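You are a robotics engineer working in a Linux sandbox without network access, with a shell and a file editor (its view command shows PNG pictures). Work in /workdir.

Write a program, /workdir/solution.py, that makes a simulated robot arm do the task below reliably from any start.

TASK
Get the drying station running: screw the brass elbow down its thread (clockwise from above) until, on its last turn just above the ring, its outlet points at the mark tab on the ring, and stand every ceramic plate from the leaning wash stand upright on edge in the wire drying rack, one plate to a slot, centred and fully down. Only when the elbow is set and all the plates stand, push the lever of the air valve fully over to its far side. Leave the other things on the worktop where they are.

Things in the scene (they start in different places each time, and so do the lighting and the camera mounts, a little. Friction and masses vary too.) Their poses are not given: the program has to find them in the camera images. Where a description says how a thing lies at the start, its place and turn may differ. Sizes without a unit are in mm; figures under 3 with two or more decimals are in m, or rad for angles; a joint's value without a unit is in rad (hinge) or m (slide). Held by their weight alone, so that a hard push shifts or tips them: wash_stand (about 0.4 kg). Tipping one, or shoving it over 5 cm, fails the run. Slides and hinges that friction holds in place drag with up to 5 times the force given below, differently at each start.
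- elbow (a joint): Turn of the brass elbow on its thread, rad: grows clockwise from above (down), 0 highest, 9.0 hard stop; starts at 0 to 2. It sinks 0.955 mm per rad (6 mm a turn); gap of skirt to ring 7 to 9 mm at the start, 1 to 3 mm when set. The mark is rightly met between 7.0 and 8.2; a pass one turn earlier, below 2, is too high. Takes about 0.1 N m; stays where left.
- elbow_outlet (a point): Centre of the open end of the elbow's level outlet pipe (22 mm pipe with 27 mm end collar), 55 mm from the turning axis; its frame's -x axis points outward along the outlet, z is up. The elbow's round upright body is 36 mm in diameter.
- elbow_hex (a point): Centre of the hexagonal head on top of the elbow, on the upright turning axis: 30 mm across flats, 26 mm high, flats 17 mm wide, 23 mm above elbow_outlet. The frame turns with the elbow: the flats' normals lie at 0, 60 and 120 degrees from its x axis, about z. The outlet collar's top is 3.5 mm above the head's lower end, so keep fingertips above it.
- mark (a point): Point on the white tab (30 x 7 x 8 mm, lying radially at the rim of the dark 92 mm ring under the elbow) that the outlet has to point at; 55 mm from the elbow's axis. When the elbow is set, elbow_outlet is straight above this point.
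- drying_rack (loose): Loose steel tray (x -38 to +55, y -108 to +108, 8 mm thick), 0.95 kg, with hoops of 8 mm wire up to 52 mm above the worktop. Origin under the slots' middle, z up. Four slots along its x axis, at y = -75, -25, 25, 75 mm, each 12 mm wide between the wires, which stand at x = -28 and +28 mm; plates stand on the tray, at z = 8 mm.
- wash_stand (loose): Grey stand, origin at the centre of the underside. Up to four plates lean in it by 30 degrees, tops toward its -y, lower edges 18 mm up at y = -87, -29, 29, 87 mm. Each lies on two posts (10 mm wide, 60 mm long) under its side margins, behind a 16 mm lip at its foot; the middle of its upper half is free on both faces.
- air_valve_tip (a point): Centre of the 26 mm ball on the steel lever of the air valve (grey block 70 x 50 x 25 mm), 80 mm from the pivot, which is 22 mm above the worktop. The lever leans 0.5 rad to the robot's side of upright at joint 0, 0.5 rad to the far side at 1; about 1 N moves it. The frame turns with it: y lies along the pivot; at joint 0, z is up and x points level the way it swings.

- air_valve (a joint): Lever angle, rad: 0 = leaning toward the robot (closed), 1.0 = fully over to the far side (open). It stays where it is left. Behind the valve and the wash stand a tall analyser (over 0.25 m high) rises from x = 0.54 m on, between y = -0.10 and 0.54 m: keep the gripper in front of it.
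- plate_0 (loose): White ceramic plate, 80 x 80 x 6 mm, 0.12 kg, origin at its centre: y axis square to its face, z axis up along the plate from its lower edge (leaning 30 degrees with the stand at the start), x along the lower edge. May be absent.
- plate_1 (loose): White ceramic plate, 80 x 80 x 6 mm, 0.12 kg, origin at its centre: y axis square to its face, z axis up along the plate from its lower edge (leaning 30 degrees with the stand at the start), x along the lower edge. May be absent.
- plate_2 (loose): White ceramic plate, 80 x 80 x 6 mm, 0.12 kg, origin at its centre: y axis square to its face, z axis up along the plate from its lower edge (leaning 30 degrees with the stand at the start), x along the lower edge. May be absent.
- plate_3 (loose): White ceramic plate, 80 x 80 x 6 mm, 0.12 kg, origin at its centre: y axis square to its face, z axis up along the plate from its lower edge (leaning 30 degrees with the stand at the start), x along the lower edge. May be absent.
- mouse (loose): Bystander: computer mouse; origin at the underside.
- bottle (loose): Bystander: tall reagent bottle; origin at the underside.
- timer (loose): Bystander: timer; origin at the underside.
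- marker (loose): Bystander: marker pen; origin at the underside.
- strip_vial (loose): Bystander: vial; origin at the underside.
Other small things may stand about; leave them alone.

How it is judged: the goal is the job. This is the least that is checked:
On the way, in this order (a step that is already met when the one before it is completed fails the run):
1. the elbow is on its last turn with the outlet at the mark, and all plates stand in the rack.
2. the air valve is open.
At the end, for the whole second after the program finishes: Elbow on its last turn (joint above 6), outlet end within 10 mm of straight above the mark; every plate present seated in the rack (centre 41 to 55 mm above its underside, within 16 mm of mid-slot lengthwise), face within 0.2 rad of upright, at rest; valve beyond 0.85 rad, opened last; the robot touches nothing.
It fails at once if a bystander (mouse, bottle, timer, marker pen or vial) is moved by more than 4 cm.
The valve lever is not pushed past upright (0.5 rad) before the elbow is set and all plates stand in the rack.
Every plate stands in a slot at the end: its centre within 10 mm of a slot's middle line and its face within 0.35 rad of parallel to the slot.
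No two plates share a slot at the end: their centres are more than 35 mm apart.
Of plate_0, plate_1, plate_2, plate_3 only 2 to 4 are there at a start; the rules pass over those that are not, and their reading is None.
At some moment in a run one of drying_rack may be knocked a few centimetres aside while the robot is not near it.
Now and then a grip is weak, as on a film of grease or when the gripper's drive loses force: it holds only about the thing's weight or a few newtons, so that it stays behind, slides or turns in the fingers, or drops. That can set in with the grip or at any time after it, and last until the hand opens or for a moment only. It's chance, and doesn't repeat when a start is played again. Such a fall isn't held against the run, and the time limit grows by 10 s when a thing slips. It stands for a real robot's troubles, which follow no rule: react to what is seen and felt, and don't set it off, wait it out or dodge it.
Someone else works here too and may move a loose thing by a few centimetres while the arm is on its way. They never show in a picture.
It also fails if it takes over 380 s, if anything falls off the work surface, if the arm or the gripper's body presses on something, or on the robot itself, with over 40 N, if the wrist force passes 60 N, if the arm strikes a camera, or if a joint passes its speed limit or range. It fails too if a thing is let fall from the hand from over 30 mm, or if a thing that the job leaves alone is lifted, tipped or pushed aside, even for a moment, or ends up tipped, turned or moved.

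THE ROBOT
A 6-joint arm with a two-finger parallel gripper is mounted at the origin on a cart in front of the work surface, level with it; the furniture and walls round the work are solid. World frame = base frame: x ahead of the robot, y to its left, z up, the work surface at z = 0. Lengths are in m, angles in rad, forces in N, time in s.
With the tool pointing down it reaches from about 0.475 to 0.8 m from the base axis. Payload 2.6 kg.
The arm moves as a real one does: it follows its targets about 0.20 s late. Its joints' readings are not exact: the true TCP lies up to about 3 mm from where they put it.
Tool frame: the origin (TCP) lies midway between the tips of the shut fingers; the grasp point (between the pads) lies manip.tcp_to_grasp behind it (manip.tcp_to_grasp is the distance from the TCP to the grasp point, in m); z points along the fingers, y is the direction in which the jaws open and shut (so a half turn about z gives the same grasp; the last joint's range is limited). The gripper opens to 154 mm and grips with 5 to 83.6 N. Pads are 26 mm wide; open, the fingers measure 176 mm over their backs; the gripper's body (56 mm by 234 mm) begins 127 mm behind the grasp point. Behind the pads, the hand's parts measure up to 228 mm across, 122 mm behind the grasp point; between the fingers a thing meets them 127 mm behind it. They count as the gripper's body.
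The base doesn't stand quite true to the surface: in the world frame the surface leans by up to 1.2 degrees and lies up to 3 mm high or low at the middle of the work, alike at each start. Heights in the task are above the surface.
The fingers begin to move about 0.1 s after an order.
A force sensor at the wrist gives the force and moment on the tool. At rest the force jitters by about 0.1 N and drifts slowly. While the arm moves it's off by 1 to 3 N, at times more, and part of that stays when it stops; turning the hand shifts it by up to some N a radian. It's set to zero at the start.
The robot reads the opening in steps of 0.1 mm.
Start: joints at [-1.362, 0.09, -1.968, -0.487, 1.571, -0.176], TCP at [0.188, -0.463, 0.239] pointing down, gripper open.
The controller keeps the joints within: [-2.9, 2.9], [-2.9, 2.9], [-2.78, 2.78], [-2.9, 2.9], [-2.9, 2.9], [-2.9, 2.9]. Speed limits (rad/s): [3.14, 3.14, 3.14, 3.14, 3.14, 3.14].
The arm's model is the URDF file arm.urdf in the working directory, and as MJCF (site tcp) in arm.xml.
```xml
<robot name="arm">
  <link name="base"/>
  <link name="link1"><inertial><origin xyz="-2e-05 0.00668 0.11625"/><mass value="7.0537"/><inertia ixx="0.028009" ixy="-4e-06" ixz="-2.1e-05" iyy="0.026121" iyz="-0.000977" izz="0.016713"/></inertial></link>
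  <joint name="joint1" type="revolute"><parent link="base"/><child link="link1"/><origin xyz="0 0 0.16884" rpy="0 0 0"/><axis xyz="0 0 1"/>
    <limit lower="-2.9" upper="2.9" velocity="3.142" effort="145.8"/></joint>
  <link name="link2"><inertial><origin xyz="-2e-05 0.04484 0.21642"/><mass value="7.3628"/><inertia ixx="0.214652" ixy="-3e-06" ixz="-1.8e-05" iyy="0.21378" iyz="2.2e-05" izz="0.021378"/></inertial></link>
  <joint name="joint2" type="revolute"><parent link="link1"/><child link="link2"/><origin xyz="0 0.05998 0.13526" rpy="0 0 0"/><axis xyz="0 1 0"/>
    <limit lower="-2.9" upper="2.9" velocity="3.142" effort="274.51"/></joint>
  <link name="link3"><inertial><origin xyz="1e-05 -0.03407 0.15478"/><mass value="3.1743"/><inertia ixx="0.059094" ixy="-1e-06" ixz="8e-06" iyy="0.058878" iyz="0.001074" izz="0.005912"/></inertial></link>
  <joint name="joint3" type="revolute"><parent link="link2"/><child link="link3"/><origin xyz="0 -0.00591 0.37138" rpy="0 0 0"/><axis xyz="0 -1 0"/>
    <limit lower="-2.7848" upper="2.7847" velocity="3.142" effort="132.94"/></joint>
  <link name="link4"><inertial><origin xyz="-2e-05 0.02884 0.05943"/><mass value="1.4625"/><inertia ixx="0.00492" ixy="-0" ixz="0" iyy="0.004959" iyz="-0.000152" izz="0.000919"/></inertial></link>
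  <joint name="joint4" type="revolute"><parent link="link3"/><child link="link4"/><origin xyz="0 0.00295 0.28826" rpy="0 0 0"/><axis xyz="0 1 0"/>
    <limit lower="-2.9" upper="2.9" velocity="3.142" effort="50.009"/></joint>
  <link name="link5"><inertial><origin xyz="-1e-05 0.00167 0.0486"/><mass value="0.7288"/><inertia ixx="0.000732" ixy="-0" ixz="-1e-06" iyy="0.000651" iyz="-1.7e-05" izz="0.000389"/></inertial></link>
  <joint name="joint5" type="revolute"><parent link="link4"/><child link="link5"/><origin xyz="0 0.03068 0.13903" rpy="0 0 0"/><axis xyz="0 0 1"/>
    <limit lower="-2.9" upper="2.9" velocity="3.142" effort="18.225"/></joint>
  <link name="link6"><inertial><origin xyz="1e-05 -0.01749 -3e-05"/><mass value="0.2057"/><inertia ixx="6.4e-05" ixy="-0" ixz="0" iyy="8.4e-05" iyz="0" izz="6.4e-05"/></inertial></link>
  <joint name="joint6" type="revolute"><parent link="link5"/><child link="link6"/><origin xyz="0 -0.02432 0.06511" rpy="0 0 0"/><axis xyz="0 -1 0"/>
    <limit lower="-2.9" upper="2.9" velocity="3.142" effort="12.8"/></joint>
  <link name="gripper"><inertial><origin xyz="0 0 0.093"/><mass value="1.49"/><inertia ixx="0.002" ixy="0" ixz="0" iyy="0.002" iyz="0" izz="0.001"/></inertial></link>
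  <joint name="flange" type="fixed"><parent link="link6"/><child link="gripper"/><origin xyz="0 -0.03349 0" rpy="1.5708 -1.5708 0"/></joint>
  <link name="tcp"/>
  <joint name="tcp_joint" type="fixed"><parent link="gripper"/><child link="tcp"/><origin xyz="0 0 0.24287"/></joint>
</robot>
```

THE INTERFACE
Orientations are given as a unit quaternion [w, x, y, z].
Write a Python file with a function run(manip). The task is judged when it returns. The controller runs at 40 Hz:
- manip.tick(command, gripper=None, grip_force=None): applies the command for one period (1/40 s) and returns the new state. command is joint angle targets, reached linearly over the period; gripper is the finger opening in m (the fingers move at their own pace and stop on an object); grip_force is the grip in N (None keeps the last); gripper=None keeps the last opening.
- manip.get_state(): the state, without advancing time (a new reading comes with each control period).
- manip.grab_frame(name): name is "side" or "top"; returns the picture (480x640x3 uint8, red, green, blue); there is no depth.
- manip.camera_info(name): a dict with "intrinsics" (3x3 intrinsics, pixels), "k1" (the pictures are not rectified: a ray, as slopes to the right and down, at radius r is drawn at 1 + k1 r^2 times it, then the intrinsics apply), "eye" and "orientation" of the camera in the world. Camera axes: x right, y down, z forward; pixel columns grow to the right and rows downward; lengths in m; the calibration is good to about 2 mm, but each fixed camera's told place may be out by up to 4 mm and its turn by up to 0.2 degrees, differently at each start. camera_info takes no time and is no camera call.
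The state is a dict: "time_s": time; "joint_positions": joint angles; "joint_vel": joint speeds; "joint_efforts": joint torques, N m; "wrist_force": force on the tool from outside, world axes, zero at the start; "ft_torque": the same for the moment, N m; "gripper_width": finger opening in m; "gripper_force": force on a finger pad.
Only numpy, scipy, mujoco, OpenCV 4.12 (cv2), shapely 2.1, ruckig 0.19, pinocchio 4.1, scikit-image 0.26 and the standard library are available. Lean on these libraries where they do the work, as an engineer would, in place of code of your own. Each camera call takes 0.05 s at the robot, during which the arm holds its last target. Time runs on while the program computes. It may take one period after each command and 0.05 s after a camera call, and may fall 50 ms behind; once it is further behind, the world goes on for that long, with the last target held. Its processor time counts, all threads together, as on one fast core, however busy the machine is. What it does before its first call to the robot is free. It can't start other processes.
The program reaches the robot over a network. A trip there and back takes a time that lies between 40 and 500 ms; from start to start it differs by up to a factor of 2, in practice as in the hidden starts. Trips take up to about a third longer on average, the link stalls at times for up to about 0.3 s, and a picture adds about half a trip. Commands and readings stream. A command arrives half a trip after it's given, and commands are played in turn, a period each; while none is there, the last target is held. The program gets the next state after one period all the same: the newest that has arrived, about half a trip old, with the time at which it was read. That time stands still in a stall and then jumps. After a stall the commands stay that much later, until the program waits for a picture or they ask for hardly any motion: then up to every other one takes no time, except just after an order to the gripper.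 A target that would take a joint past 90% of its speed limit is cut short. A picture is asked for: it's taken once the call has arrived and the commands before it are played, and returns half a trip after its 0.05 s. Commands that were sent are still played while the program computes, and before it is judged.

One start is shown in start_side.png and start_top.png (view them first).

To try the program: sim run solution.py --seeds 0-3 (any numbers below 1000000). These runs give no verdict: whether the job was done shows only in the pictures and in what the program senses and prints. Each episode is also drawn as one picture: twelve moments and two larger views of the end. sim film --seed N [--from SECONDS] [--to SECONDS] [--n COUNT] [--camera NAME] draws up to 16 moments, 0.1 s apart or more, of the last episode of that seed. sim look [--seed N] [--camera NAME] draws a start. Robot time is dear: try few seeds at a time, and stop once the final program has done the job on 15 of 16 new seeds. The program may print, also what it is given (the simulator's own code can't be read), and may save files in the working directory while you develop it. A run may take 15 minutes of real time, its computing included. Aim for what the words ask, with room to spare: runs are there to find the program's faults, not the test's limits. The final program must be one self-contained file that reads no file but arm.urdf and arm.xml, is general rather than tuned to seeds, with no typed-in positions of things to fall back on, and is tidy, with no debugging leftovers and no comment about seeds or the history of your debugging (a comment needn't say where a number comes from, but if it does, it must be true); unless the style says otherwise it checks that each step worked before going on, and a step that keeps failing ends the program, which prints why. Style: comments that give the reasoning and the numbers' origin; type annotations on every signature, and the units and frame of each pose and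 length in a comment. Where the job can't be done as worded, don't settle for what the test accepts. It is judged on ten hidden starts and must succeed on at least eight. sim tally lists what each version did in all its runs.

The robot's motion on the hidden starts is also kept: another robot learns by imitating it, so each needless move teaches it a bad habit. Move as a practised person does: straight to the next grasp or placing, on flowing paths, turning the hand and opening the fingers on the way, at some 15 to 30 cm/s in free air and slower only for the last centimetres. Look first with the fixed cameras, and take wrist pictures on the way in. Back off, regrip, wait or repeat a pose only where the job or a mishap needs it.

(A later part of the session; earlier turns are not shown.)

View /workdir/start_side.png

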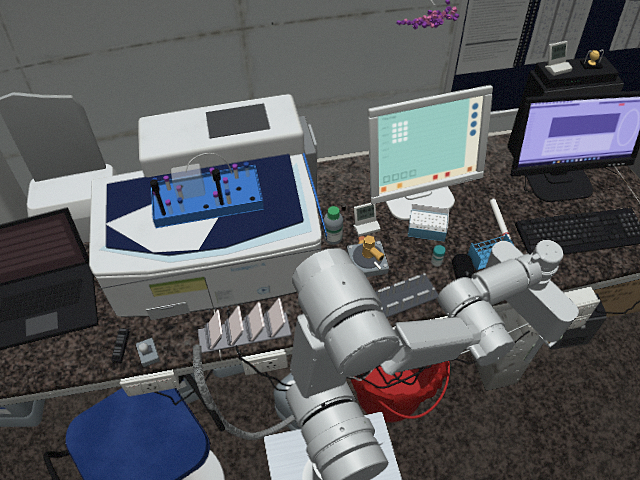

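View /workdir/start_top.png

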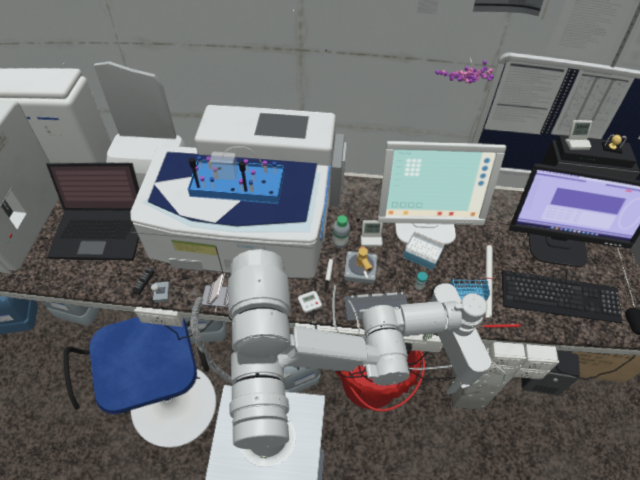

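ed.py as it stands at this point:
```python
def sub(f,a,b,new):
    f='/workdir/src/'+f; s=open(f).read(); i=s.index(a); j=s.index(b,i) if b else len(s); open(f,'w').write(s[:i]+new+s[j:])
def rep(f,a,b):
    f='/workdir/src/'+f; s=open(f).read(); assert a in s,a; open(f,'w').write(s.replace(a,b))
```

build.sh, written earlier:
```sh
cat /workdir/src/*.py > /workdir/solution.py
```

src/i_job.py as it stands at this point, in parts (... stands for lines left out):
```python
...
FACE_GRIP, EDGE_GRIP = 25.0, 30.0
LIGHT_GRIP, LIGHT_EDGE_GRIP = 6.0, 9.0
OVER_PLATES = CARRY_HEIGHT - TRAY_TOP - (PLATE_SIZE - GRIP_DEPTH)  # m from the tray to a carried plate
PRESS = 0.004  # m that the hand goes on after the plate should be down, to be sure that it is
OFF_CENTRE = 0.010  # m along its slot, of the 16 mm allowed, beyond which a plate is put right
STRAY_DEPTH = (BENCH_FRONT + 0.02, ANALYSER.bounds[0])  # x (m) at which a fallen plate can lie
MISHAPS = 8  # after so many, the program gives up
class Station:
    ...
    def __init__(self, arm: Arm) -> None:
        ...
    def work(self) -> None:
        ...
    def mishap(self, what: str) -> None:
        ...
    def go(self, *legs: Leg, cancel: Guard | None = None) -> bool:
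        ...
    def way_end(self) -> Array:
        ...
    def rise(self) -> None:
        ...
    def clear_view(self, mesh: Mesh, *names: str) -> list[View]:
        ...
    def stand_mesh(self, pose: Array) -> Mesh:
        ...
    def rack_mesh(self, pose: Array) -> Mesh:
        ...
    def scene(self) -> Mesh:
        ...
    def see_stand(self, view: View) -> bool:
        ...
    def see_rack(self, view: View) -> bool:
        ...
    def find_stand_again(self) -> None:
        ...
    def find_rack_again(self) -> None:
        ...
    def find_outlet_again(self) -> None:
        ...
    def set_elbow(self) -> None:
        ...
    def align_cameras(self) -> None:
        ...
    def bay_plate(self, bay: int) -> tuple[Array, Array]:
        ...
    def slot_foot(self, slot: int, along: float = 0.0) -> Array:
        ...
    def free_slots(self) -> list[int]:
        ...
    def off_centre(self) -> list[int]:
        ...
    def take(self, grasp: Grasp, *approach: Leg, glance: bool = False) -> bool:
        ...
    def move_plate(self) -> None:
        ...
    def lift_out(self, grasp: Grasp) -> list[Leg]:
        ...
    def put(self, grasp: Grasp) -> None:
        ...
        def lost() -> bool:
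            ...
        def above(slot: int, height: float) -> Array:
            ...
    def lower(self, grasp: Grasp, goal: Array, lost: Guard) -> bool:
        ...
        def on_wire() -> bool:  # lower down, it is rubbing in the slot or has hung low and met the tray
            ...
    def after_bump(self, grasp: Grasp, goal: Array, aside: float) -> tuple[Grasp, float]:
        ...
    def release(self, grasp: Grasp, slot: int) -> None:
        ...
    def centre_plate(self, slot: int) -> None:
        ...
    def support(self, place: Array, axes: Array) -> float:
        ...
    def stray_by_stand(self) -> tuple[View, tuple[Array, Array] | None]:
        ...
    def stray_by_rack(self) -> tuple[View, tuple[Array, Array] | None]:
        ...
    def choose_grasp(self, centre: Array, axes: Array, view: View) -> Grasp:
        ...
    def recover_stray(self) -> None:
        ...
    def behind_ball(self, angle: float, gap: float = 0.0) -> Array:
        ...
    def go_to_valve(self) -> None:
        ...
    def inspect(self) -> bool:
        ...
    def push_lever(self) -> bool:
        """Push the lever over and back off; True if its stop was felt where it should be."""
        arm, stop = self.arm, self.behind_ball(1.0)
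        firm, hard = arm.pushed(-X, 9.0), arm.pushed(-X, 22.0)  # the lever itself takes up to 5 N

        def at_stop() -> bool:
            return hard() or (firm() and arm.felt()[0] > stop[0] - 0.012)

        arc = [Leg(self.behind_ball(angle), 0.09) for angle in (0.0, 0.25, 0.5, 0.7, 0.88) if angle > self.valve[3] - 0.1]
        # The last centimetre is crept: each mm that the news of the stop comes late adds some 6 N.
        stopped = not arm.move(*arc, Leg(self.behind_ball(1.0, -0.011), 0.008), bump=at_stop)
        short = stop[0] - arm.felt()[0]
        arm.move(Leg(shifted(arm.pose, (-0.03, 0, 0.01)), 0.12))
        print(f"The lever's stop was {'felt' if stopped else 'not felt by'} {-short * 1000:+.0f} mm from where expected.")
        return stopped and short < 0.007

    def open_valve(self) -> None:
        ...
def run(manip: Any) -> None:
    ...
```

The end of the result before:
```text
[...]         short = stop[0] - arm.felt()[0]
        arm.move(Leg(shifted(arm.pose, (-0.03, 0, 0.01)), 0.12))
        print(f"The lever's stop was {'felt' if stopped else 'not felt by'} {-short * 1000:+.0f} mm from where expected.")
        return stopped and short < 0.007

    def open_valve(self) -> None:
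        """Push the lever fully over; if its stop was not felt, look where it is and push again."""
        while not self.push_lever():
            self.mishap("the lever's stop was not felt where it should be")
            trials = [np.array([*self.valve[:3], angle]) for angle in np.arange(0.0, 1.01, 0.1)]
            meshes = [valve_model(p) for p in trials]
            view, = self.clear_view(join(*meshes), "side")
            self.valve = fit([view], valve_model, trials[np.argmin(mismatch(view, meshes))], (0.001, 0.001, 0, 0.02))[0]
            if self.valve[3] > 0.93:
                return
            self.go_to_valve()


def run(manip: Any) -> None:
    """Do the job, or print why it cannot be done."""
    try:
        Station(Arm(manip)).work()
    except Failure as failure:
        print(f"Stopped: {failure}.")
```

```bash
cd /workdir && cat rec.py drop.py ana.py; python - <<'E'
import pickle,numpy as np
from ana import *
for k in ("0.38704","0.39809","0.37415"):
    r=loadrun(k); print(type(r), r.keys() if hasattr(r,'keys') else len(r))
E
```

```text
# development wrapper: runs solution.py and records everything it sees
import sys, pickle, traceback, builtins, numpy as np
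sys.path.insert(0,'/workdir'); sys.dont_write_bytecode=True
import solution
class Rec:
    def __init__(s,m): s.m=m; s.tcp_to_grasp=m.tcp_to_grasp; s.log=[]; s.pics=[]
    def camera_info(s,n): return s.m.camera_info(n)
    def get_state(s): return s.m.get_state()
    def tick(s,q,g=None,f=None):
        st=s.m.tick(q,g,f); s.log.append((np.array(q),g,f,st)); return st
    def grab_frame(s,n):
        im=s.m.grab_frame(n); st=s.m.get_state()
        s.pics.append(dict(name=n,img=im,q=st['joint_positions'],t=st['time_s'],i=len(s.log),w=st['gripper_width'])); return im
def spy(name,fmt):
    f=getattr(solution,name)
    def g(*a,**k):
        r=f(*a,**k); solution.print('   ',name,fmt(a,r)); return r
    setattr(solution,name,g)
def mm(x): return np.round(np.asarray(x)*1e3,1)
if not hasattr(solution,'spied'):
    solution.spied=1
    spy('follow',lambda a,r:(a[0].camera.name,round(r[1],2),mm(r[0]-a[2]).tolist()))
    spy('evidence',lambda a,r:round(r)) if 0 else None
    spy('refit_racked',lambda a,r:(a[3],mm(r).tolist()))
    spy('unmoved',lambda a,r:(a[0].camera.name,bool(r),round(a[0].share_seen(a[1](a[2])),2)))
def run(m,wrap=None):
    r=Rec(m); solution.print=lambda *a: builtins.print('%.1f'%m.get_state()['time_s'],*a)
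    try: solution.run(wrap(r) if wrap else r)
    except Exception: builtins.print(traceback.format_exc())
    name='data/run_%.5f.pkl'%abs(m.camera_info('side')['eye'][0])
    pickle.dump(dict(log=r.log,pics=r.pics,info={n:m.camera_info(n) for n in ('side','top')}),open(name,'wb')); builtins.print(name)
# development: lets go of one plate during the carry, to try the recovery
import sys; sys.path.insert(0,'/workdir'); sys.dont_write_bytecode=True
import numpy as np, rec, solution as S, os, json
def run(m):
    rng=np.random.default_rng(); cfg=json.load(open('/workdir/drop.json'))
    put=S.Station.put; count=[0]; which=rng.integers(1,3); cg=S.Station.choose_grasp
    def myput(st,g):
        count[0]+=1
        if count[0]!=which: return put(st,g)
        a=st.arm; n=[0]; when=rng.integers(*cfg); tick=a.manip.tick
        def t(q,gr,f):
            n[0]+=1
            return tick(q,0.012 if when<=n[0]<when+12 else gr,f)
        a.manip.tick=t; S.print('drop at',when); put(st,g); a.manip.tick=tick
    def mycg(*a):
        g=cg(*a); S.print('grasp',g.pose.round(3),g.opening,g.upright.round(2),g.slot); return g
    S.Station.put=myput; S.Station.choose_grasp=mycg
    rec.run(m)
from t2 import *
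del elbow
import kin
class FM:
    def __init__(s,r): s.r=r
    def camera_info(s,n): return s.r['info'][n]
    def get_state(s): return s.r['log'][0][3]
def loadrun(k):
    r=pickle.load(open(f'/workdir/data/run_{k}.pkl','rb')); a=Arm(FM(r)); V=[]
    for p in r['pics']:
        a.state=dict(a.state,gripper_width=p['w']); a.opening=p['w']; c=a.cameras[p['name']]
        V.append(View(c,p['img'],a.free_pixels(c,p['q'],r['log'][max(p['i']-1,0)][0])))
    return r,a,V
def trace(k,t0,t1,step=2):
    r,a,V=loadrun(k)
    for q,g,f,s in r['log'][::step]:
        if t0<=s['time_s']<=t1:
            a.state=s; fe=a.felt()
            print('%.2f'%s['time_s'],(a.forward(q)[0]*1e3).round(1),(fe[:3]*1e3).round(1),fe[3:].round(2),s['wrist_force'].round(1),s['ft_torque'].round(2),g,f,round(s['gripper_width']*1e3,1),round(s['gripper_force'],1))
def pics(k,idx=None,n=3,z=2):
    r,a,V=loadrun(k); ims=[]
    for i,p in enumerate(r['pics']):
        if idx is None or i in idx:
            im=cv2.resize(p['img'][225:375,120:470],None,fx=z,fy=z,interpolation=cv2.INTER_CUBIC); cv2.putText(im,'%d %s %.1f'%(i,p['name'],p['t']),(5,20),0,.7,(255,255,0),2); ims.append(im)
    sheet(ims,n)
<class 'tuple'> 3
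<class 'tuple'> 3
<class 'tuple'> 3
```

```bash
cd /workdir && cat > peaks.py <<'E'
import sys
from ana import *
for k in sys.argv[1:]:
    r,a,V=loadrun(k); F=np.array([np.linalg.norm(s['wrist_force']) for *_,s in r['log']]); T=np.array([s['time_s'] for *_,s in r['log']])
    out=[]; i=0
    while i<len(F):
        if F[i]>17:
            j=i
            while j<len(F) and F[j:j+20].max()>17: j+=1
            m=i+F[i:j].argmax(); out.append('%.1f:%.0f%s'%(T[m],F[m],r['log'][m][3]['wrist_force'].round(0))); i=j
        i+=1
    print(k,out)
E
python peaks.py 0.38704 0.39809 0.37415
```

```text
0.38704 ['6.3:22[ 13.  -9. -16.]', '9.5:18[  9.  -5. -14.]', '14.2:28[ 11.  -6. -25.]', '54.4:42[-31. -12.  26.]']
0.39809 ['4.6:22[-17.   1.  13.]', '7.5:32[ 13. -19. -22.]', '14.2:23[  9.  -8. -19.]', '50.0:39[-28. -12.  23.]']
0.37415 ['6.0:20[-11.  -3.  17.]', '40.5:37[-26.  -8.  25.]']
```

```bash
cd /workdir && python -c "
from ana import *
trace('0.38704',52.0,55.2,2)"
```

```text
52.02 [462.2 384.1  88.8] [414.6 381.2  88.9] [0. 0. 0.] [-5.6 -1.5  4.2] [-0.27  1.28 -0.01] 0.002 6.0 1.9 2.5
52.08 [464.8 384.4  88.1] [420.3 381.7  90.3] [0. 0. 0.] [-4.3 -2.   4. ] [-0.13  1.1   0.  ] 0.002 6.0 1.9 2.2
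52.12 [466.7 384.6  87.6] [424.  381.9  91. ] [0. 0. 0.] [-2.  -1.1  1.1] [0.1  0.51 0.03] 0.002 6.0 1.9 0.8
52.17 [468.  384.7  87.2] [427.2 382.2  91. ] [0. 0. 0.] [-4.2  0.3  3. ] [ 0.1   1.01 -0.02] 0.002 6.0 1.9 1.8
52.23 [468.7 384.7  87.1] [432.7 382.5  91.7] [0. 0. 0.] [-1.5 -2.4  3. ] [-0.16  0.98  0.03] 0.002 6.0 1.9 2.4
52.26 [469.2 384.7  86.9] [435.7 382.7  91.8] [0. 0. 0.] [-2.2 -1.   3.2] [-0.03  0.83  0.01] 0.002 6.0 1.9 1.6
52.32 [469.6 384.7  86.9] [441.  383.   91.6] [0. 0. 0.] [-2.1 -0.2  1.6] [ 0.09  0.56 -0.01] 0.002 6.0 1.9 0.9
52.34 [469.9 384.8  86.8] [443.2 383.2  91.4] [0. 0. 0.] [-2.1  0.7  0.8] [0.19 0.42 0.02] 0.002 6.0 1.9 0.4
52.42 [470.3 384.8  86.7] [449.7 383.6  90.5] [-0.  0.  0.] [-1.9 -1.   2. ] [0.1  0.51 0.02] 0.002 6.0 1.9 0.9
52.48 [470.7 384.8  86.6] [454.7 383.9  89.9] [-0.  0.  0.] [-1.3 -0.5  1. ] [0.02 0.5  0.01] 0.002 6.0 1.9 1.0
52.52 [471.1 384.8  86.5] [458.5 384.2  89.3] [-0.  0.  0.] [-1.8 -1.   1.4] [-0.05  0.53  0.01] 0.002 6.0 1.9 1.1
52.57 [471.5 384.8  86.5] [461.  384.3  88.7] [-0.  0.  0.] [-1.4 -0.8  1.6] [-0.05  0.52 -0.  ] 0.002 6.0 1.9 1.1
52.62 [471.9 384.8  86.4] [463.8 384.5  87.9] [-0.  0.  0.] [-0.9 -0.2  1.7] [-0.04  0.51 -0.  ] 0.002 6.0 1.9 1.1
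52.67 [472.3 384.9  86.3] [465.2 384.6  87.5] [-0.  0.  0.] [-1.1 -0.2  1.9] [-0.05  0.52  0.02] 0.002 6.0 1.9 1.1
52.71 [472.7 384.9  86.2] [466.3 384.7  87.2] [-0.  0.  0.] [-2.1 -0.4  1.7] [ 0.02  0.54 -0.  ] 0.002 6.0 1.9 1.1
52.78 [473.1 384.9  86.1] [467.8 384.8  86.9] [-0.  0.  0.] [-2.2 -0.4  1.6] [-0.    0.54  0.01] 0.002 6.0 1.9 1.1
52.82 [473.5 384.9  86. ] [468.2 384.8  86.8] [-0.  0.  0.] [-2.1 -0.7  1.3] [ 0.    0.56 -0.01] 0.002 6.0 1.9 1.1
52.85 [473.9 384.9  86. ] [468.6 384.8  86.7] [0. 0. 0.] [-2.2 -0.8  1.1] [ 0.02  0.56 -0.01] 0.002 6.0 1.9 1.1
52.92 [474.3 384.9  85.9] [469.3 384.9  86.5] [0. 0. 0.] [-2.3 -0.8  1. ] [0.03 0.59 0.02] 0.002 6.0 1.9 1.1
52.97 [474.7 385.   85.8] [469.7 384.9  86.4] [0. 0. 0.] [-2. -1.  1.] [0.03 0.61 0.01] 0.002 6.0 1.9 1.1
52.99 [475.1 385.   85.7] [469.9 384.9  86.4] [0. 0. 0.] [-2.2 -0.8  0.3] [0.04 0.63 0.01] 0.002 6.0 1.9 1.2
53.08 [475.4 385.   85.6] [470.6 384.9  86.2] [0. 0. 0.] [-2.4 -0.8  0.3] [0.06 0.65 0.02] 0.002 6.0 1.9 1.2
53.12 [475.8 385.   85.6] [471.  384.9  86.1] [0. 0. 0.] [-2.5 -0.3  0.6] [0.07 0.66 0.02] 0.002 6.0 1.9 1.2
53.17 [476.2 385.   85.5] [471.3 384.9  86. ] [0. 0. 0.] [-2.3 -0.4  0.2] [0.09 0.68 0.02] 0.002 6.0 1.9 1.2
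53.23 [476.6 385.   85.4] [471.8 385.   85.9] [0. 0. 0.] [-2.5 -0.4  0.4] [0.12 0.69 0.  ] 0.002 6.0 1.9 1.3
53.27 [477.  385.1  85.3] [472.1 385.   85.8] [0. 0. 0.] [-2.3 -0.2  0.3] [0.13 0.74 0.01] 0.002 6.0 1.9 1.3
53.33 [477.4 385.1  85.2] [472.6 385.   85.7] [0. 0. 0.] [-3.  -0.4 -0.5] [ 0.16  0.75 -0.01] 0.002 6.0 1.9 1.4
53.35 [477.8 385.1  85.1] [472.7 385.   85.7] [0. 0. 0.] [-2.9 -0.6 -0.4] [0.17 0.75 0.02] 0.002 6.0 1.9 1.4
53.41 [478.2 385.1  85.1] [473.2 385.   85.5] [0. 0. 0.] [-3.3 -0.3 -0.9] [0.18 0.79 0.01] 0.002 6.0 1.9 1.4
53.48 [478.6 385.1  85. ] [473.7 385.   85.4] [0. 0. 0.] [-3.2  0.8 -0.7] [0.21 0.81 0.01] 0.002 6.0 1.9 1.5
53.52 [479.  385.1  84.9] [474.  385.1  85.3] [0. 0. 0.] [-3.3  0.6 -1. ] [0.23 0.84 0.  ] 0.002 6.0 1.9 1.5
53.56 [479.4 385.2  84.8] [474.3 385.1  85.2] [0. 0. 0.] [-3.4 -0.  -1.3] [ 0.24  0.86 -0.01] 0.002 6.0 1.9 1.6
53.60 [479.8 385.2  84.7] [474.6 385.1  85.1] [ 0. -0.  0.] [-3.4  0.6 -1.6] [ 0.26  0.88 -0.01] 0.002 6.0 1.9 1.6
53.67 [480.2 385.2  84.7] [475.1 385.1  85. ] [ 0. -0.  0.] [-3.8 -0.1 -2.5] [0.31 0.92 0.02] 0.002 6.0 1.9 1.7
53.72 [480.6 385.2  84.6] [475.4 385.1  84.9] [ 0. -0.  0.] [-4.1  0.4 -3.2] [ 0.35  0.96 -0.  ] 0.002 6.0 1.9 1.7
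53.75 [480.9 385.2  84.5] [475.7 385.1  84.8] [ 0. -0.  0.] [-3.7  0.7 -2.7] [0.36 0.98 0.02] 0.002 6.0 1.9 1.8
53.81 [481.3 385.2  84.4] [476.  385.2  84.6] [0. 0. 0.] [-4.6  0.4 -2.2] [ 0.3   1.28 -0.01] 0.002 6.0 1.9 2.3
53.88 [481.7 385.3  84.3] [476.2 385.3  84.5] [ 0. -0.  0.] [-8.1 -1.6  1.2] [-0.16  2.14 -0.06] 0.002 6.0 1.9 4.0
53.92 [482.1 385.3  84.2] [476.2 385.3  84.4] [ 0. -0.  0.] [-9.9 -2.3  3.1] [-0.41  2.67 -0.05] 0.002 6.0 1.9 5.0
53.98 [480.3 385.3  84.3] [476.3 385.3  84.4] [ 0. -0.  0.] [-12.6  -3.3   5.8] [-0.71  3.22 -0.09] 0.002 6.0 2.1 6.2
54.03 [476.3 385.3  84.4] [476.4 385.4  84.3] [ 0. -0.  0.] [-15.1  -4.7   8.8] [-1.07  3.89 -0.12] 0.002 6.0 2.1 7.5
54.08 [476.3 385.3  84.4] [476.5 385.4  84.3] [ 0. -0.  0.] [-16.8  -5.7  10.5] [-1.34  4.4  -0.15] 0.002 6.0 2.1 8.5
54.12 [476.  385.3  84.5] [476.5 385.5  84.2] [ 0.   -0.    0.01] [-18.8  -6.9  13.4] [-1.69  4.99 -0.18] 0.002 6.0 2.1 9.6
54.17 [475.3 385.3  84.8] [476.6 385.5  84.2] [ 0.   -0.    0.01] [-21.   -7.9  15.8] [-2.02  5.59 -0.19] 0.002 6.0 2.1 10.8
54.23 [473.8 385.3  85.3] [476.7 385.6  84.1] [ 0.   -0.    0.01] [-23.4  -9.3  18.1] [-2.35  6.19 -0.23] 0.002 6.0 2.1 12.0
54.27 [471.3 385.3  86.1] [476.7 385.6  84.1] [ 0.   -0.    0.01] [-25.5  -9.7  20.4] [-2.64  6.7  -0.25] 0.002 6.0 2.1 13.0
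54.33 [467.9 385.3  87.2] [476.8 385.6  84. ] [ 0.   -0.    0.01] [-28.5 -11.1  23.4] [-3.05  7.44 -0.29] 0.002 6.0 2.1 14.4
54.36 [463.6 385.3  88.7] [476.9 385.7  84. ] [ 0.   -0.    0.01] [-30.1 -11.9  25.2] [-3.27  7.82 -0.31] 0.002 6.0 2.1 15.2
54.40 [459.  385.3  90.2] [476.9 385.7  84. ] [ 0.   -0.    0.01] [-30.5 -12.4  26. ] [-3.34  7.96 -0.32] 0.002 6.0 2.1 15.5
54.48 [454.7 385.3  91.6] [476.9 385.7  84. ] [ 0.   -0.    0.01] [-30.5 -12.5  25.7] [-3.33  7.89 -0.31] 0.002 6.0 2.1 15.3
54.52 [451.2 385.3  92.8] [476.9 385.7  84. ] [ 0.   -0.    0.01] [-30.3 -12.6  25.6] [-3.32  7.9  -0.31] 0.002 6.0 2.1 15.4
54.58 [448.8 385.3  93.6] [476.9 385.7  84. ] [ 0.   -0.    0.01] [-30.2 -12.4  25.5] [-3.3   7.86 -0.3 ] 0.002 6.0 2.1 15.3
54.62 [447.3 385.3  94.1] [476.8 385.6  83.9] [ 0.   -0.    0.01] [-27.9 -11.   26.1] [-2.91  7.25 -0.27] 0.002 6.0 2.1 14.1
54.67 [446.6 385.3  94.3] [476.6 385.4  84.1] [ 0.   -0.    0.01] [-18.6  -5.6  17.5] [-1.35  4.87 -0.17] 0.002 6.0 2.1 9.5
54.73 [446.3 385.3  94.4] [476.1 385.1  84.4] [ 0.   -0.    0.01] [-6.3  2.1  5.5] [ 0.78  1.64 -0.02] 0.002 6.0 2.1 3.2
54.77 [446.3 385.3  94.4] [475.8 382.7  84.4] [-0. -0.  0.] [ 0.8 -0.2 -0.1] [ 0.07 -0.04  0.01] 0.002 6.0 1.9 0.0
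```

```bash
cd /workdir && python - <<'E'
from ed import *
rep('i_job.py',"for angle in (0.0, 0.25, 0.5, 0.7, 0.88) if","for angle in (0.0, 0.25, 0.5, 0.7, 0.9) if")
rep('i_job.py',"each mm that the news of the stop comes late adds some 6 N.","each mm that the news of the stop comes late adds some 8 N.")
rep('i_job.py',"-0.011), 0.008), bump","-0.011), 0.005), bump")
E
sh build.sh
cat > weak.py <<'E'
# development: weakens the grip during one elbow stroke
import sys; sys.path.insert(0,'/workdir'); sys.dont_write_bytecode=True
import numpy as np, rec, solution as S
def run(m):
    rng=np.random.default_rng(); screw=S.Elbow.screw; count=[0]; which=rng.integers(1,3)
    def my(e,angle,grip):
        count[0]+=1
        if count[0]!=which: return screw(e,angle,grip)
        a=e.arm; n=[0]; when=rng.integers(20,130); dur=rng.choice([15,1000]); tick=a.manip.tick
        def t(q,gr,f):
            n[0]+=1
            return tick(q,0.0345 if when<=n[0]<when+dur and which==2 else gr,5.0 if when<=n[0]<when+dur else f)
        a.manip.tick=t; S.print('weak at',which,when,dur); r=screw(e,angle,grip); a.manip.tick=tick; return r
    S.Elbow.screw=my
    chk=S.Elbow.check
    def mychk(e,v):
        b=e.to_go; r=chk(e,v); S.print('check',round(b,2),r,round(e.to_go,2)); return r
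    S.Elbow.check=mychk
    rec.run(m)
E
sim run weak.py --seeds 16-19 | cut -c1-200 | grep -vE "drawn|follow|unmoved.*True|refit"
```

```text
seed 16: ran (68.68 s, 0.72 s of it while the program computed)
  peaks (forces smoothed over 0.04 s; joint_speed as a share of its limit): {'wrist_N': 22.11, 'joint_speed': 0.74}; upsets: ['drying_rack was moved 20 mm at 2.0 s']
  printed:
    4.0 weak at 1 91 1000
    8.5 Mishap: the elbow's head slipped or bound in the fingers.
    11.7 check 3.3 True 3.53
    23.1 check -0.0 True 0.0
    61.8 check 0.0 True 0.0
    66.9 The lever's stop was felt +4 mm from where expected.
    67.2 Done: the outlet is +0.00 rad from the mark, the plates stand +3, +5, +3, +2 mm from mid-slot, and the valve is open.
    data/run_0.36723.pkl
seed 17: ran (59.38 s, 0.5 s of it while the program computed)
  peaks (forces smoothed over 0.04 s; joint_speed as a share of its limit): {'wrist_N': 20.23, 'joint_speed': 0.75}; upsets: ['drying_rack knocked at 23.1 s']
  printed:
    9.7 weak at 2 97 15
    12.6 Mishap: the elbow's head slipped or bound in the fingers.
    15.4 check 0.05 True 0.53
    24.4 check 0.0 True 0.01
    52.8 check 0.01 True 0.01
    57.6 The lever's stop was felt +2 mm from where expected.
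    58.0 Done: the outlet is +0.01 rad from the mark, the plates stand +3, +3, -0 mm from mid-slot, and the valve is open.
    data/run_0.39029.pkl
seed 18: ran (59.72 s, 0.53 s of it while the program computed)
  peaks (forces smoothed over 0.04 s; joint_speed as a share of its limit): {'wrist_N': 37.91, 'joint_speed': 0.7}; upsets: ['drying_rack was moved 35 mm at 2.3 s', 'drying_rack knocked at 23.9 s']
  printed:
    9.7 weak at 2 119 15
    23.5 check 0.0 True 0.01
    53.8 check 0.01 True 0.0
    58.0 The lever's stop was felt -1 mm from where expected.
    58.3 Done: the outlet is +0.00 rad from the mark, the plates stand +3, +1, +0 mm from mid-slot, and the valve is open.
    data/run_0.39576.pkl
seed 19: ran (54.74 s, 0.53 s of it while the program computed)
  peaks (forces smoothed over 0.04 s; joint_speed as a share of its limit): {'wrist_N': 23.67, 'joint_speed': 0.7}; upsets: ['drying_rack knocked at 9.3 s']
  printed:
    11.4 weak at 2 58 15
    13.7 Mishap: the elbow's head slipped or bound in the fingers.
    16.7 check 1.86 True 2.76
    28.0 check -0.0 True 0.01
    47.7 check 0.01 True 0.01
    52.8 The lever's stop was felt +4 mm from where expected.
    53.3 Done: the outlet is +0.01 rad from the mark, the plates stand +4, +3 mm from mid-slot, and the valve is open.
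    data/run_0.39473.pkl
4 run
```

```bash
cd /workdir && python peaks.py 0.39576 0.36723
cat > bump.py <<'E'
# development: aims the first plate at a wire, misplaces the stand belief, and stops the first push short
import sys; sys.path.insert(0,'/workdir'); sys.dont_write_bytecode=True
import numpy as np, rec, solution as S
def run(m):
    rng=np.random.default_rng(); lower=S.Station.lower; count=[0]; off=rng.choice([-1,1])*rng.uniform(0.006,0.012)
    def my(st,g,goal,lost):
        count[0]+=1
        if count[0]==1: S.print('off',off); goal[1]+=off
        return lower(st,g,goal,lost)
    S.Station.lower=my
    ab=S.Station.after_bump
    def myab(st,g,goal,aside):
        r=ab(st,g,goal,aside); S.print('after_bump',(r[0].foot-g.foot).round(4),r[1]); return r
    S.Station.after_bump=myab
    mp=S.Station.move_plate; n=[0]
    def mymp(st):
        n[0]+=1
        if n[0]==2: st.stand=st.stand+(0.012,0.02,0.05)
        return mp(st)
    S.Station.move_plate=mymp
    pl=S.Station.push_lever; k=[0]
    def mypl(st):
        k[0]+=1
        if k[0]==1:
            v=st.valve.copy(); st.valve[0]-=0.025; r=pl(st); st.valve=v; return r
        return pl(st)
    S.Station.push_lever=mypl
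    rec.run(m)
E
sim run bump.py --seeds 20-22 | cut -c1-200 | grep -vE "drawn|follow|unmoved.*True"
```

```text
0.39576 ['6.2:25[ 19.  -9. -13.]', '11.7:39[ 22. -11. -31.]', '17.8:27[ 13.  -8. -23.]', '57.6:23[-17. -11.  11.]']
0.36723 ['5.7:22[-12.   4.  18.]', '66.4:21[-17.  -5.  11.]']
seed 20: ran (2.21 s, 0.37 s of it while the program computed)
  peaks (forces smoothed over 0.04 s; joint_speed as a share of its limit): {'wrist_N': 0.29, 'joint_speed': 0.0}
  printed:
    0.8 Stopped: the wash stand and its plates are not to be seen.
    data/run_0.38327.pkl
seed 21: ran (62.49 s, 0.94 s of it while the program computed)
  peaks (forces smoothed over 0.04 s; joint_speed as a share of its limit): {'wrist_N': 48.01, 'joint_speed': 0.7}; upsets: ['drying_rack knocked at 38.8 s']
  printed:
    21.2 off -0.010663990615861305
    22.6 Mishap: the plate met a wire of the rack.
    23.2 after_bump [0.     0.     0.0221] -0.003
    31.0     unmoved ('side', False, 0.5)
    31.0 Mishap: the wash stand is not where it was.
    38.5     refit_racked (3, [-2.1, -1.7, 13.9, 3.9])
    41.9     unmoved ('top', False, 0.58)
    41.9 Mishap: the rack is not where it was.
    43.4     refit_racked (3, [-0.4, -1.2, 22.3, 3.4])
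    43.4 The rack has moved by 58 mm.
    51.2     refit_racked (2, [0.7, -3.0, -7.3, -2.2])
    51.2     refit_racked (3, [1.1, 0.5, 6.3, 21.1])
    53.3 The lever's stop was felt -26 mm from where expected.
    53.3 Mishap: the lever's stop was not felt where it should be.
    60.7 The lever's stop was felt +3 mm from where expected.
    61.1 Done: the outlet is +0.02 rad from the mark, the plates stand +1, +1 mm from mid-slot, and the valve is open.
    data/run_0.38100.pkl
seed 22: ran (60.98 s, 0.62 s of it while the program computed)
  peaks (forces smoothed over 0.04 s; joint_speed as a share of its limit): {'wrist_N': 33.36, 'joint_speed': 0.7}
  printed:
    20.2 off -0.011125706045063712
    21.7 Mishap: the plate met a wire of the rack.
    22.3 after_bump [0.     0.     0.0209] -0.003
    29.7     unmoved ('side', False, 0.32)
    29.7 Mishap: the wash stand is not where it was.
    37.5     refit_racked (3, [0.1, -0.4, 3.4, -19.3])
    37.5 The rack has moved by 4 mm.
    46.9     refit_racked (2, [1.4, -0.8, -1.0, -14.2])
    47.0     refit_racked (3, [0.3, -1.0, -3.4, -18.0])
    52.8 The lever's stop was not felt by +10 mm from where expected.
    52.8 Mishap: the lever's stop was not felt where it should be.
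    59.3 The lever's stop was felt +2 mm from where expected.
    59.6 Done: the outlet is +0.02 rad from the mark, the plates stand +0, +1 mm from mid-slot, and the valve is open.
    data/run_0.39489.pkl
3 run
```

```bash
cd /workdir && python peaks.py 0.38100 0.39489; python - <<'E'
from ana import *
r,a,V=loadrun('0.38327')
ims=[cv2.resize(p['img'][200:400,100:500],None,fx=3,fy=3,interpolation=cv2.INTER_CUBIC) for p in r['pics']]
sheet(ims,1)
view=V[1]; every={0,1,2,3}
print(find_valve(V[0]),find_valve(V[1]))
print(search(view,[stand_model(np.array([0,0,y]),every) for y in YAWS[1:-1]],BEFORE_ANALYSER,0.03))
first,l=locate(view, lambda p: stand_model(p, every), BEFORE_ANALYSER, YAWS[1:-1]); print(first,l)
poses = [first + (*(turn(Z, first[2]) @ Y)[:2] * shift, 0) for shift in (0, BAYS[0] - BAYS[1], BAYS[1] - BAYS[0])]
fillings = [filled_bays(view, pose, every) for pose in poses]; print(fillings)
print(mismatch(view, [stand_model(*pair) for pair in zip(poses, fillings)]))
E
```

View /tmp/a.png

```text
0.38100 ['5.7:28[-15.   1.  24.]', '52.3:39[-25.  -9.  28.]', '60.2:19[-16.  -3.   9.]']
0.39489 ['5.6:33[-16.   8.  28.]', '58.8:17[-15.  -5.   6.]']
Traceback (most recent call last):
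  File "<stdin>", line 2, in <module>
  File "/workdir/ana.py", line 9, in loadrun
    r=pickle.load(open(f'/workdir/data/run_{k}.pkl','rb')); a=Arm(FM(r)); V=[]
                                                              ~~~^^^^^^^
  File "<string>", line 759, in __init__
  File "/workdir/ana.py", line 7, in get_state
    def get_state(s): return s.r['log'][0][3]
                             ~~~~~~~~~~^^^
IndexError: list index out of range
```

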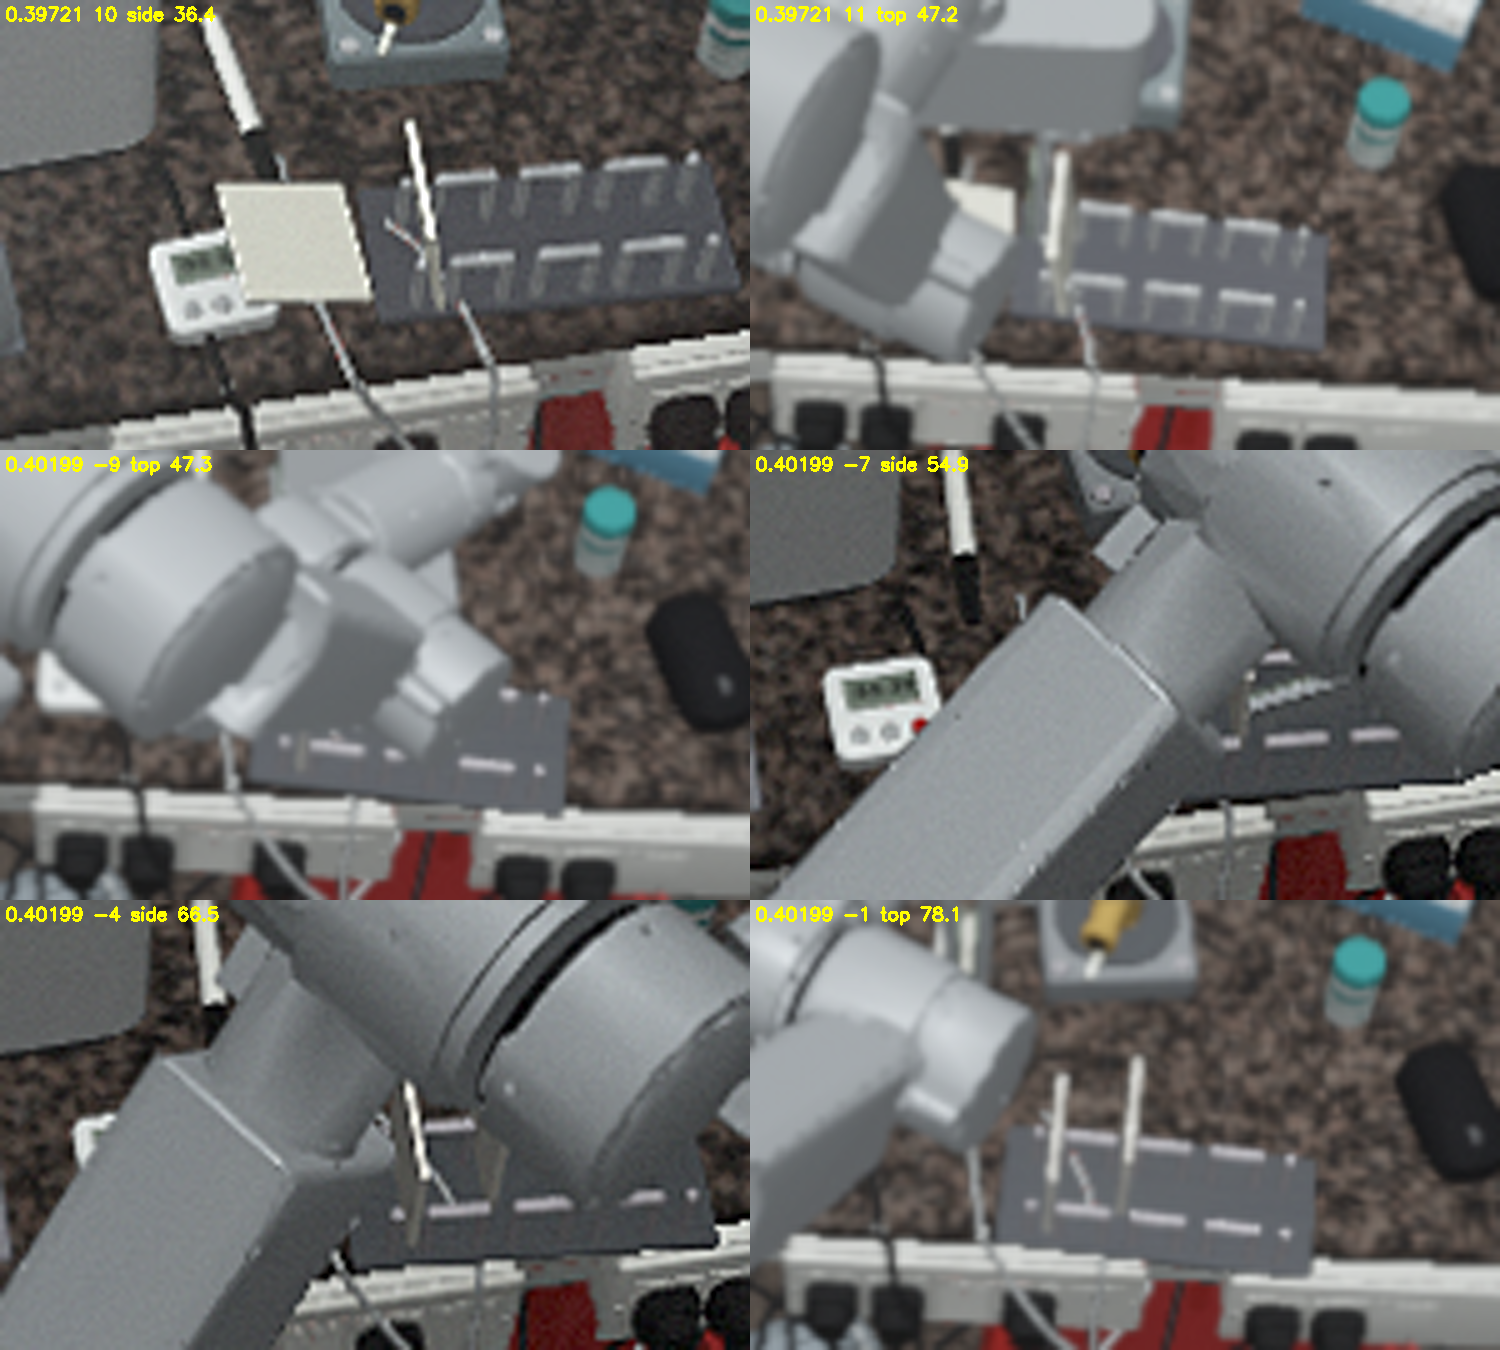

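```bash
cd /workdir && python - <<'E'
s=open('ana.py').read()
s=s.replace("def get_state(s): return s.r['log'][0][3]","def get_state(s): return s.r['log'][0][3] if s.r['log'] else dict(joint_positions=s.r['pics'][0]['q'],gripper_width=0.154,wrist_force=np.zeros(3))")
s=s.replace("r['log'][max(p['i']-1,0)][0])","r['log'][max(p['i']-1,0)][0] if r['log'] else p['q'])")
open('ana.py','w').write(s)
E
python - <<'E'
from ana import *
r,a,V=loadrun('0.38327')
ims=[cv2.resize(p['img'][200:400,100:500],None,fx=3,fy=3,interpolation=cv2.INTER_CUBIC) for p in r['pics']]
sheet(ims,1)
view=V[1]; every={0,1,2,3}
print(find_valve(V[0]),find_valve(V[1]))
print(search(view,[stand_model(np.array([0,0,y]),every) for y in YAWS[1:-1]],BEFORE_ANALYSER,0.03))
first,l=locate(view, lambda p: stand_model(p, every), BEFORE_ANALYSER, YAWS[1:-1]); print(first,l)
poses = [first + (*(turn(Z, first[2]) @ Y)[:2] * shift, 0) for shift in (0, BAYS[0] - BAYS[1], BAYS[1] - BAYS[0])]
fillings = [filled_bays(view, pose, every) for pose in poses]; print(fillings)
print(mismatch(view, [stand_model(*pair) for pair in zip(poses, fillings)]))
E
```

View /tmp/a.png

```text
[0.4549 0.4008 0.1549 0.    ] [0.46   0.4007 0.152  0.    ]
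(4, array([0.429, 0.212]), 0.29116660356521606)
[0.4343 0.2138 0.2421] 0.48183003067970276
[{0, 1, 2, 3}, {0, 1, 2, 3}, {0, 1, 2}]
[4357.4678 3867.1094 4682.8667]
```

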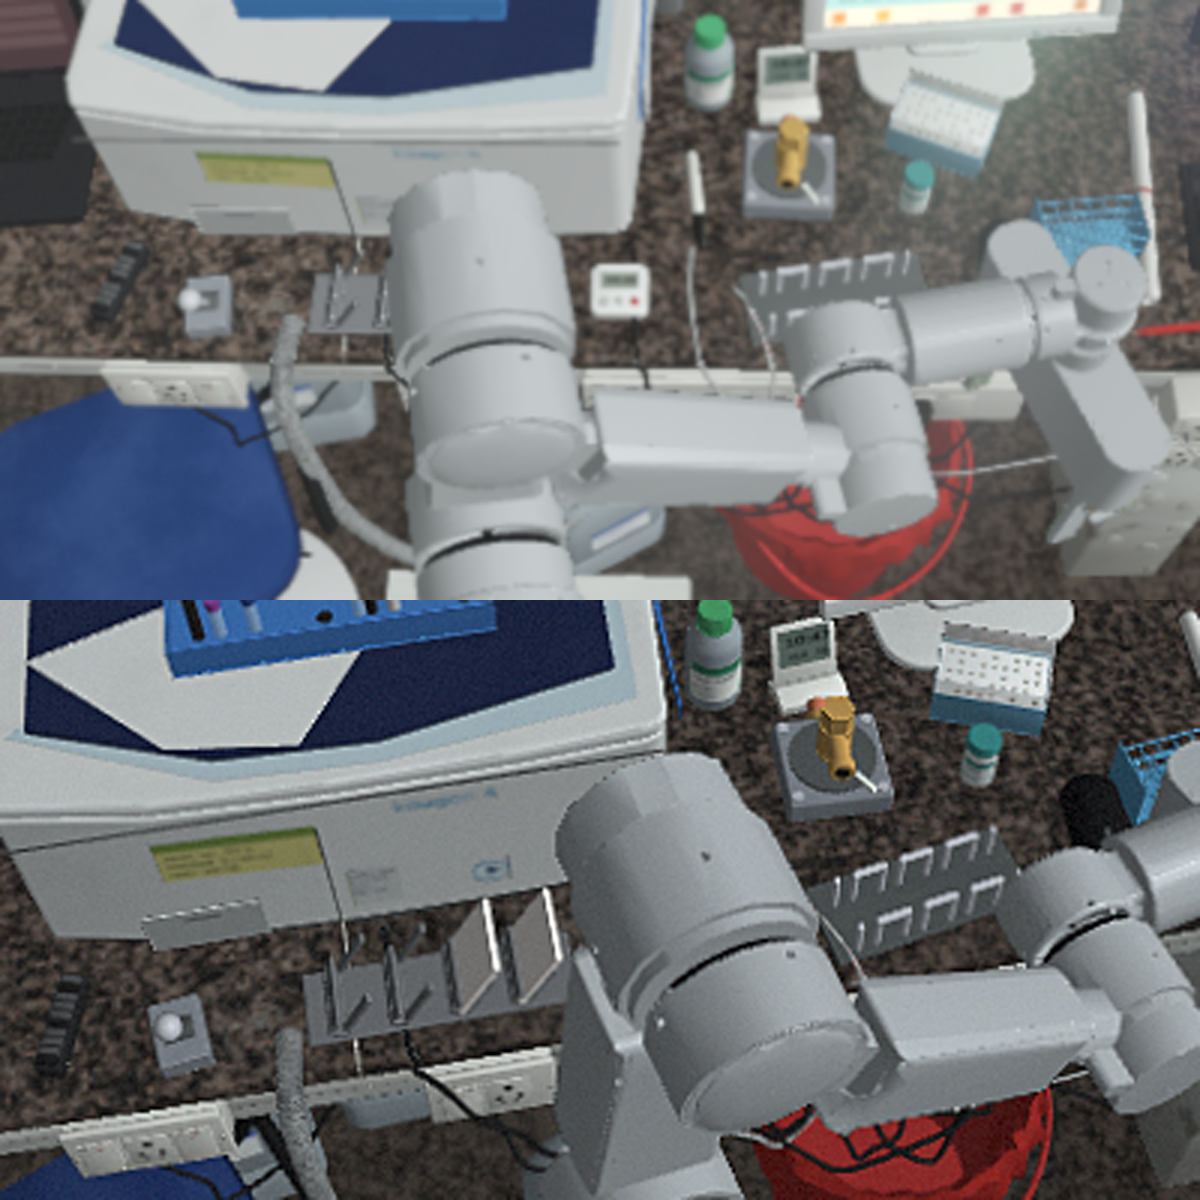

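```bash
cd /workdir && cat t4.py t2.py; ls data | head -50; cat > starts.py <<'E'
# development: saves the two start pictures only
import pickle
def run(m):
    st=m.get_state(); pics=[dict(name=n,img=m.grab_frame(n),q=st['joint_positions'],t=0,i=0,w=st['gripper_width']) for n in ('top','side')]
    name='data/s_%.5f.pkl'%abs(m.camera_info('side')['eye'][0])
    pickle.dump(dict(log=[],pics=pics,info={n:m.camera_info(n) for n in ('side','top')}),open('/workdir/'+name,'wb')); print(name)
E
sim run starts.py --seeds 100-139 | grep -E "^seed|data/" | paste - - | awk '{print $2,$NF}' > starts.txt; cat starts.txt | head -50
```

```text
from t3 import *
import sys
del elbow
ims=[]
for i in range(16):
    d=dev.load(i); s,t=view(d,'side'),view(d,'top'); T=[time.time()]
    e=find_elbow(t);T.append(time.time()); a=find_valve(s); b=find_valve(t);T.append(time.time()); st=find_stand(s);T.append(time.time())
    r=locate(t,lambda p:rack_model(p,{}),BESIDE_ANALYSER,YAWS);T.append(time.time())
    print(i,e[:5],a[:3],((a-b)[:2]*1e3).round(1),st,r[0],round(r[1],2),np.diff(T).round(2))
    ims.append(show(t,elbow_model(e),4))
sheet(ims,4)
from lib import *
import dev, pickle, time
np.set_printoptions(precision=4,suppress=True,linewidth=200)
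def elbow(p):
    x,y,yaw,out,mark,H,W,zh,rt,zt,hr=p
    base=join(block('grey',(0,0,H/2),(W,W,H)),rod('dark',(0,0,H),(0,0,H+hr),.046,20)).placed((x,y,yaw))
    tab=block('white',(rt,0,zt),(.03,.007,.008)).placed((x,y,mark))
    zo=zh-.023
    body=join(rod('brass',(0,0,H+hr+.008),(0,0,zh-.013),.018),rod('brass',(.016,0,zo),(.047,0,zo),.011),rod('brass',(.045,0,zo),(.055,0,zo),.0135),rod('dark',(.055,0,zo),(.0555,0,zo),.008,8),rod('brass',(0,0,zh-.013),(0,0,zh+.013),.01732,6)).placed((x,y,out))
    return join(base,tab,body)
def show(v,mesh,k=6):
    p=Patch(v,mesh); p.adapt(mesh)
    im=np.hstack([p.image,np.clip(v.camera.draw(mesh,p.window,p.colours),0,255)*(.6+.4*p.near[...,None])]).astype(np.uint8)
    return cv2.resize(im,None,fx=k,fy=k,interpolation=cv2.INTER_CUBIC)
def sheet(ims,n,f='/tmp/a.png'):
    h=max(i.shape[0] for i in ims);w=max(i.shape[1] for i in ims)
    ims=[np.pad(i,((0,h-i.shape[0]),(0,w-i.shape[1]),(0,0))) for i in ims]
    while len(ims)%n: ims.append(0*ims[0])
    dev.save(f,np.vstack([np.hstack(ims[i:i+n]) for i in range(0,len(ims),n)]))
if __name__=='__main__':
  ims=[];R=[]
  for i in (1,5,8,9,12,13,14):
    d=dev.load(i)
    for n in ('top','side'):
        v=View(Camera(n,d[n]['info']),np.mean(d[n]['imgs'],0).astype(np.uint8),np.ones((480,640),bool))
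        dims=[.03,.1,.095,.048,.036,.002]
        outs=np.pi+np.arange(-1.5,1.6,.3); t=time.time()
        k,xy,s=search(v,[elbow([0,0,0,o,np.pi]+dims) for o in outs],(.5,.75,-.45,-.12),.05)
        p=np.array([*xy,0,outs[k],np.pi]+dims); t1=time.time()
        p,l=fit([v],elbow,p,[.001,.001,.03,.04,0]+[0]*6)
        P=Patch(v,elbow(p)); P.adapt(elbow(p)); P.colours[4:8]=230
        ms=np.pi+np.arange(-1,1,.1); p[4]=ms[np.argmin([P.cost(elbow([*p[:4],m,*p[5:]])) for m in ms])]
        p,l=fit([v],elbow,p,[.001,.001,.03,.04,.03,.002,.002,.002,.002,0,.001],30)
        print(i,n,round(s,2),round(l,3),p,round(t1-t,2)); R.append(p); ims.append(show(v,elbow(p),5))
  print(np.median(R,0)); sheet(ims,3)
poses.pkl
run_0.36699.pkl
run_0.36723.pkl
run_0.36864.pkl
run_0.37114.pkl
run_0.37341.pkl
run_0.37415.pkl
run_0.37784.pkl
run_0.37956.pkl
run_0.38100.pkl
run_0.38327.pkl
run_0.38403.pkl
run_0.38704.pkl
run_0.39029.pkl
run_0.39396.pkl
run_0.39473.pkl
run_0.39489.pkl
run_0.39576.pkl
run_0.39721.pkl
run_0.39809.pkl
run_0.40180.pkl
run_0.40199.pkl
run_d0.36864.pkl
run_d0.37114.pkl
run_d0.37784.pkl
run_d0.40180.pkl
run_s11.pkl
run_s3.pkl
start0.pkl
start1.pkl
start10.pkl
start11.pkl
start12.pkl
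start13.pkl
start14.pkl
start15.pkl
start2.pkl
start3.pkl
start4.pkl
start5.pkl
start6.pkl
start7.pkl
start8.pkl
start9.pkl
100: data/s_0.39424.pkl
101: data/s_0.36985.pkl
102: data/s_0.36539.pkl
103: data/s_0.37951.pkl
104: data/s_0.37203.pkl
105: data/s_0.38078.pkl
106: data/s_0.37620.pkl
107: data/s_0.38515.pkl
108: data/s_0.39093.pkl
109: data/s_0.36905.pkl
110: data/s_0.38609.pkl
111: data/s_0.38386.pkl
112: data/s_0.37522.pkl
113: data/s_0.39717.pkl
114: data/s_0.37723.pkl
115: data/s_0.39312.pkl
116: data/s_0.37918.pkl
117: data/s_0.36906.pkl
118: data/s_0.38824.pkl
119: data/s_0.38461.pkl
120: data/s_0.39852.pkl
121: data/s_0.37765.pkl
122: data/s_0.37892.pkl
123: data/s_0.38322.pkl
124: data/s_0.36839.pkl
125: data/s_0.39062.pkl
126: data/s_0.39540.pkl
127: data/s_0.37640.pkl
128: data/s_0.37954.pkl
129: data/s_0.38081.pkl
130: data/s_0.37110.pkl
131: data/s_0.40370.pkl
132: data/s_0.37191.pkl
133: data/s_0.39430.pkl
134: data/s_0.40106.pkl
135: data/s_0.39073.pkl
136: data/s_0.38132.pkl
137: data/s_0.38406.pkl
138: data/s_0.39729.pkl
139: data/s_0.38460.pkl
```

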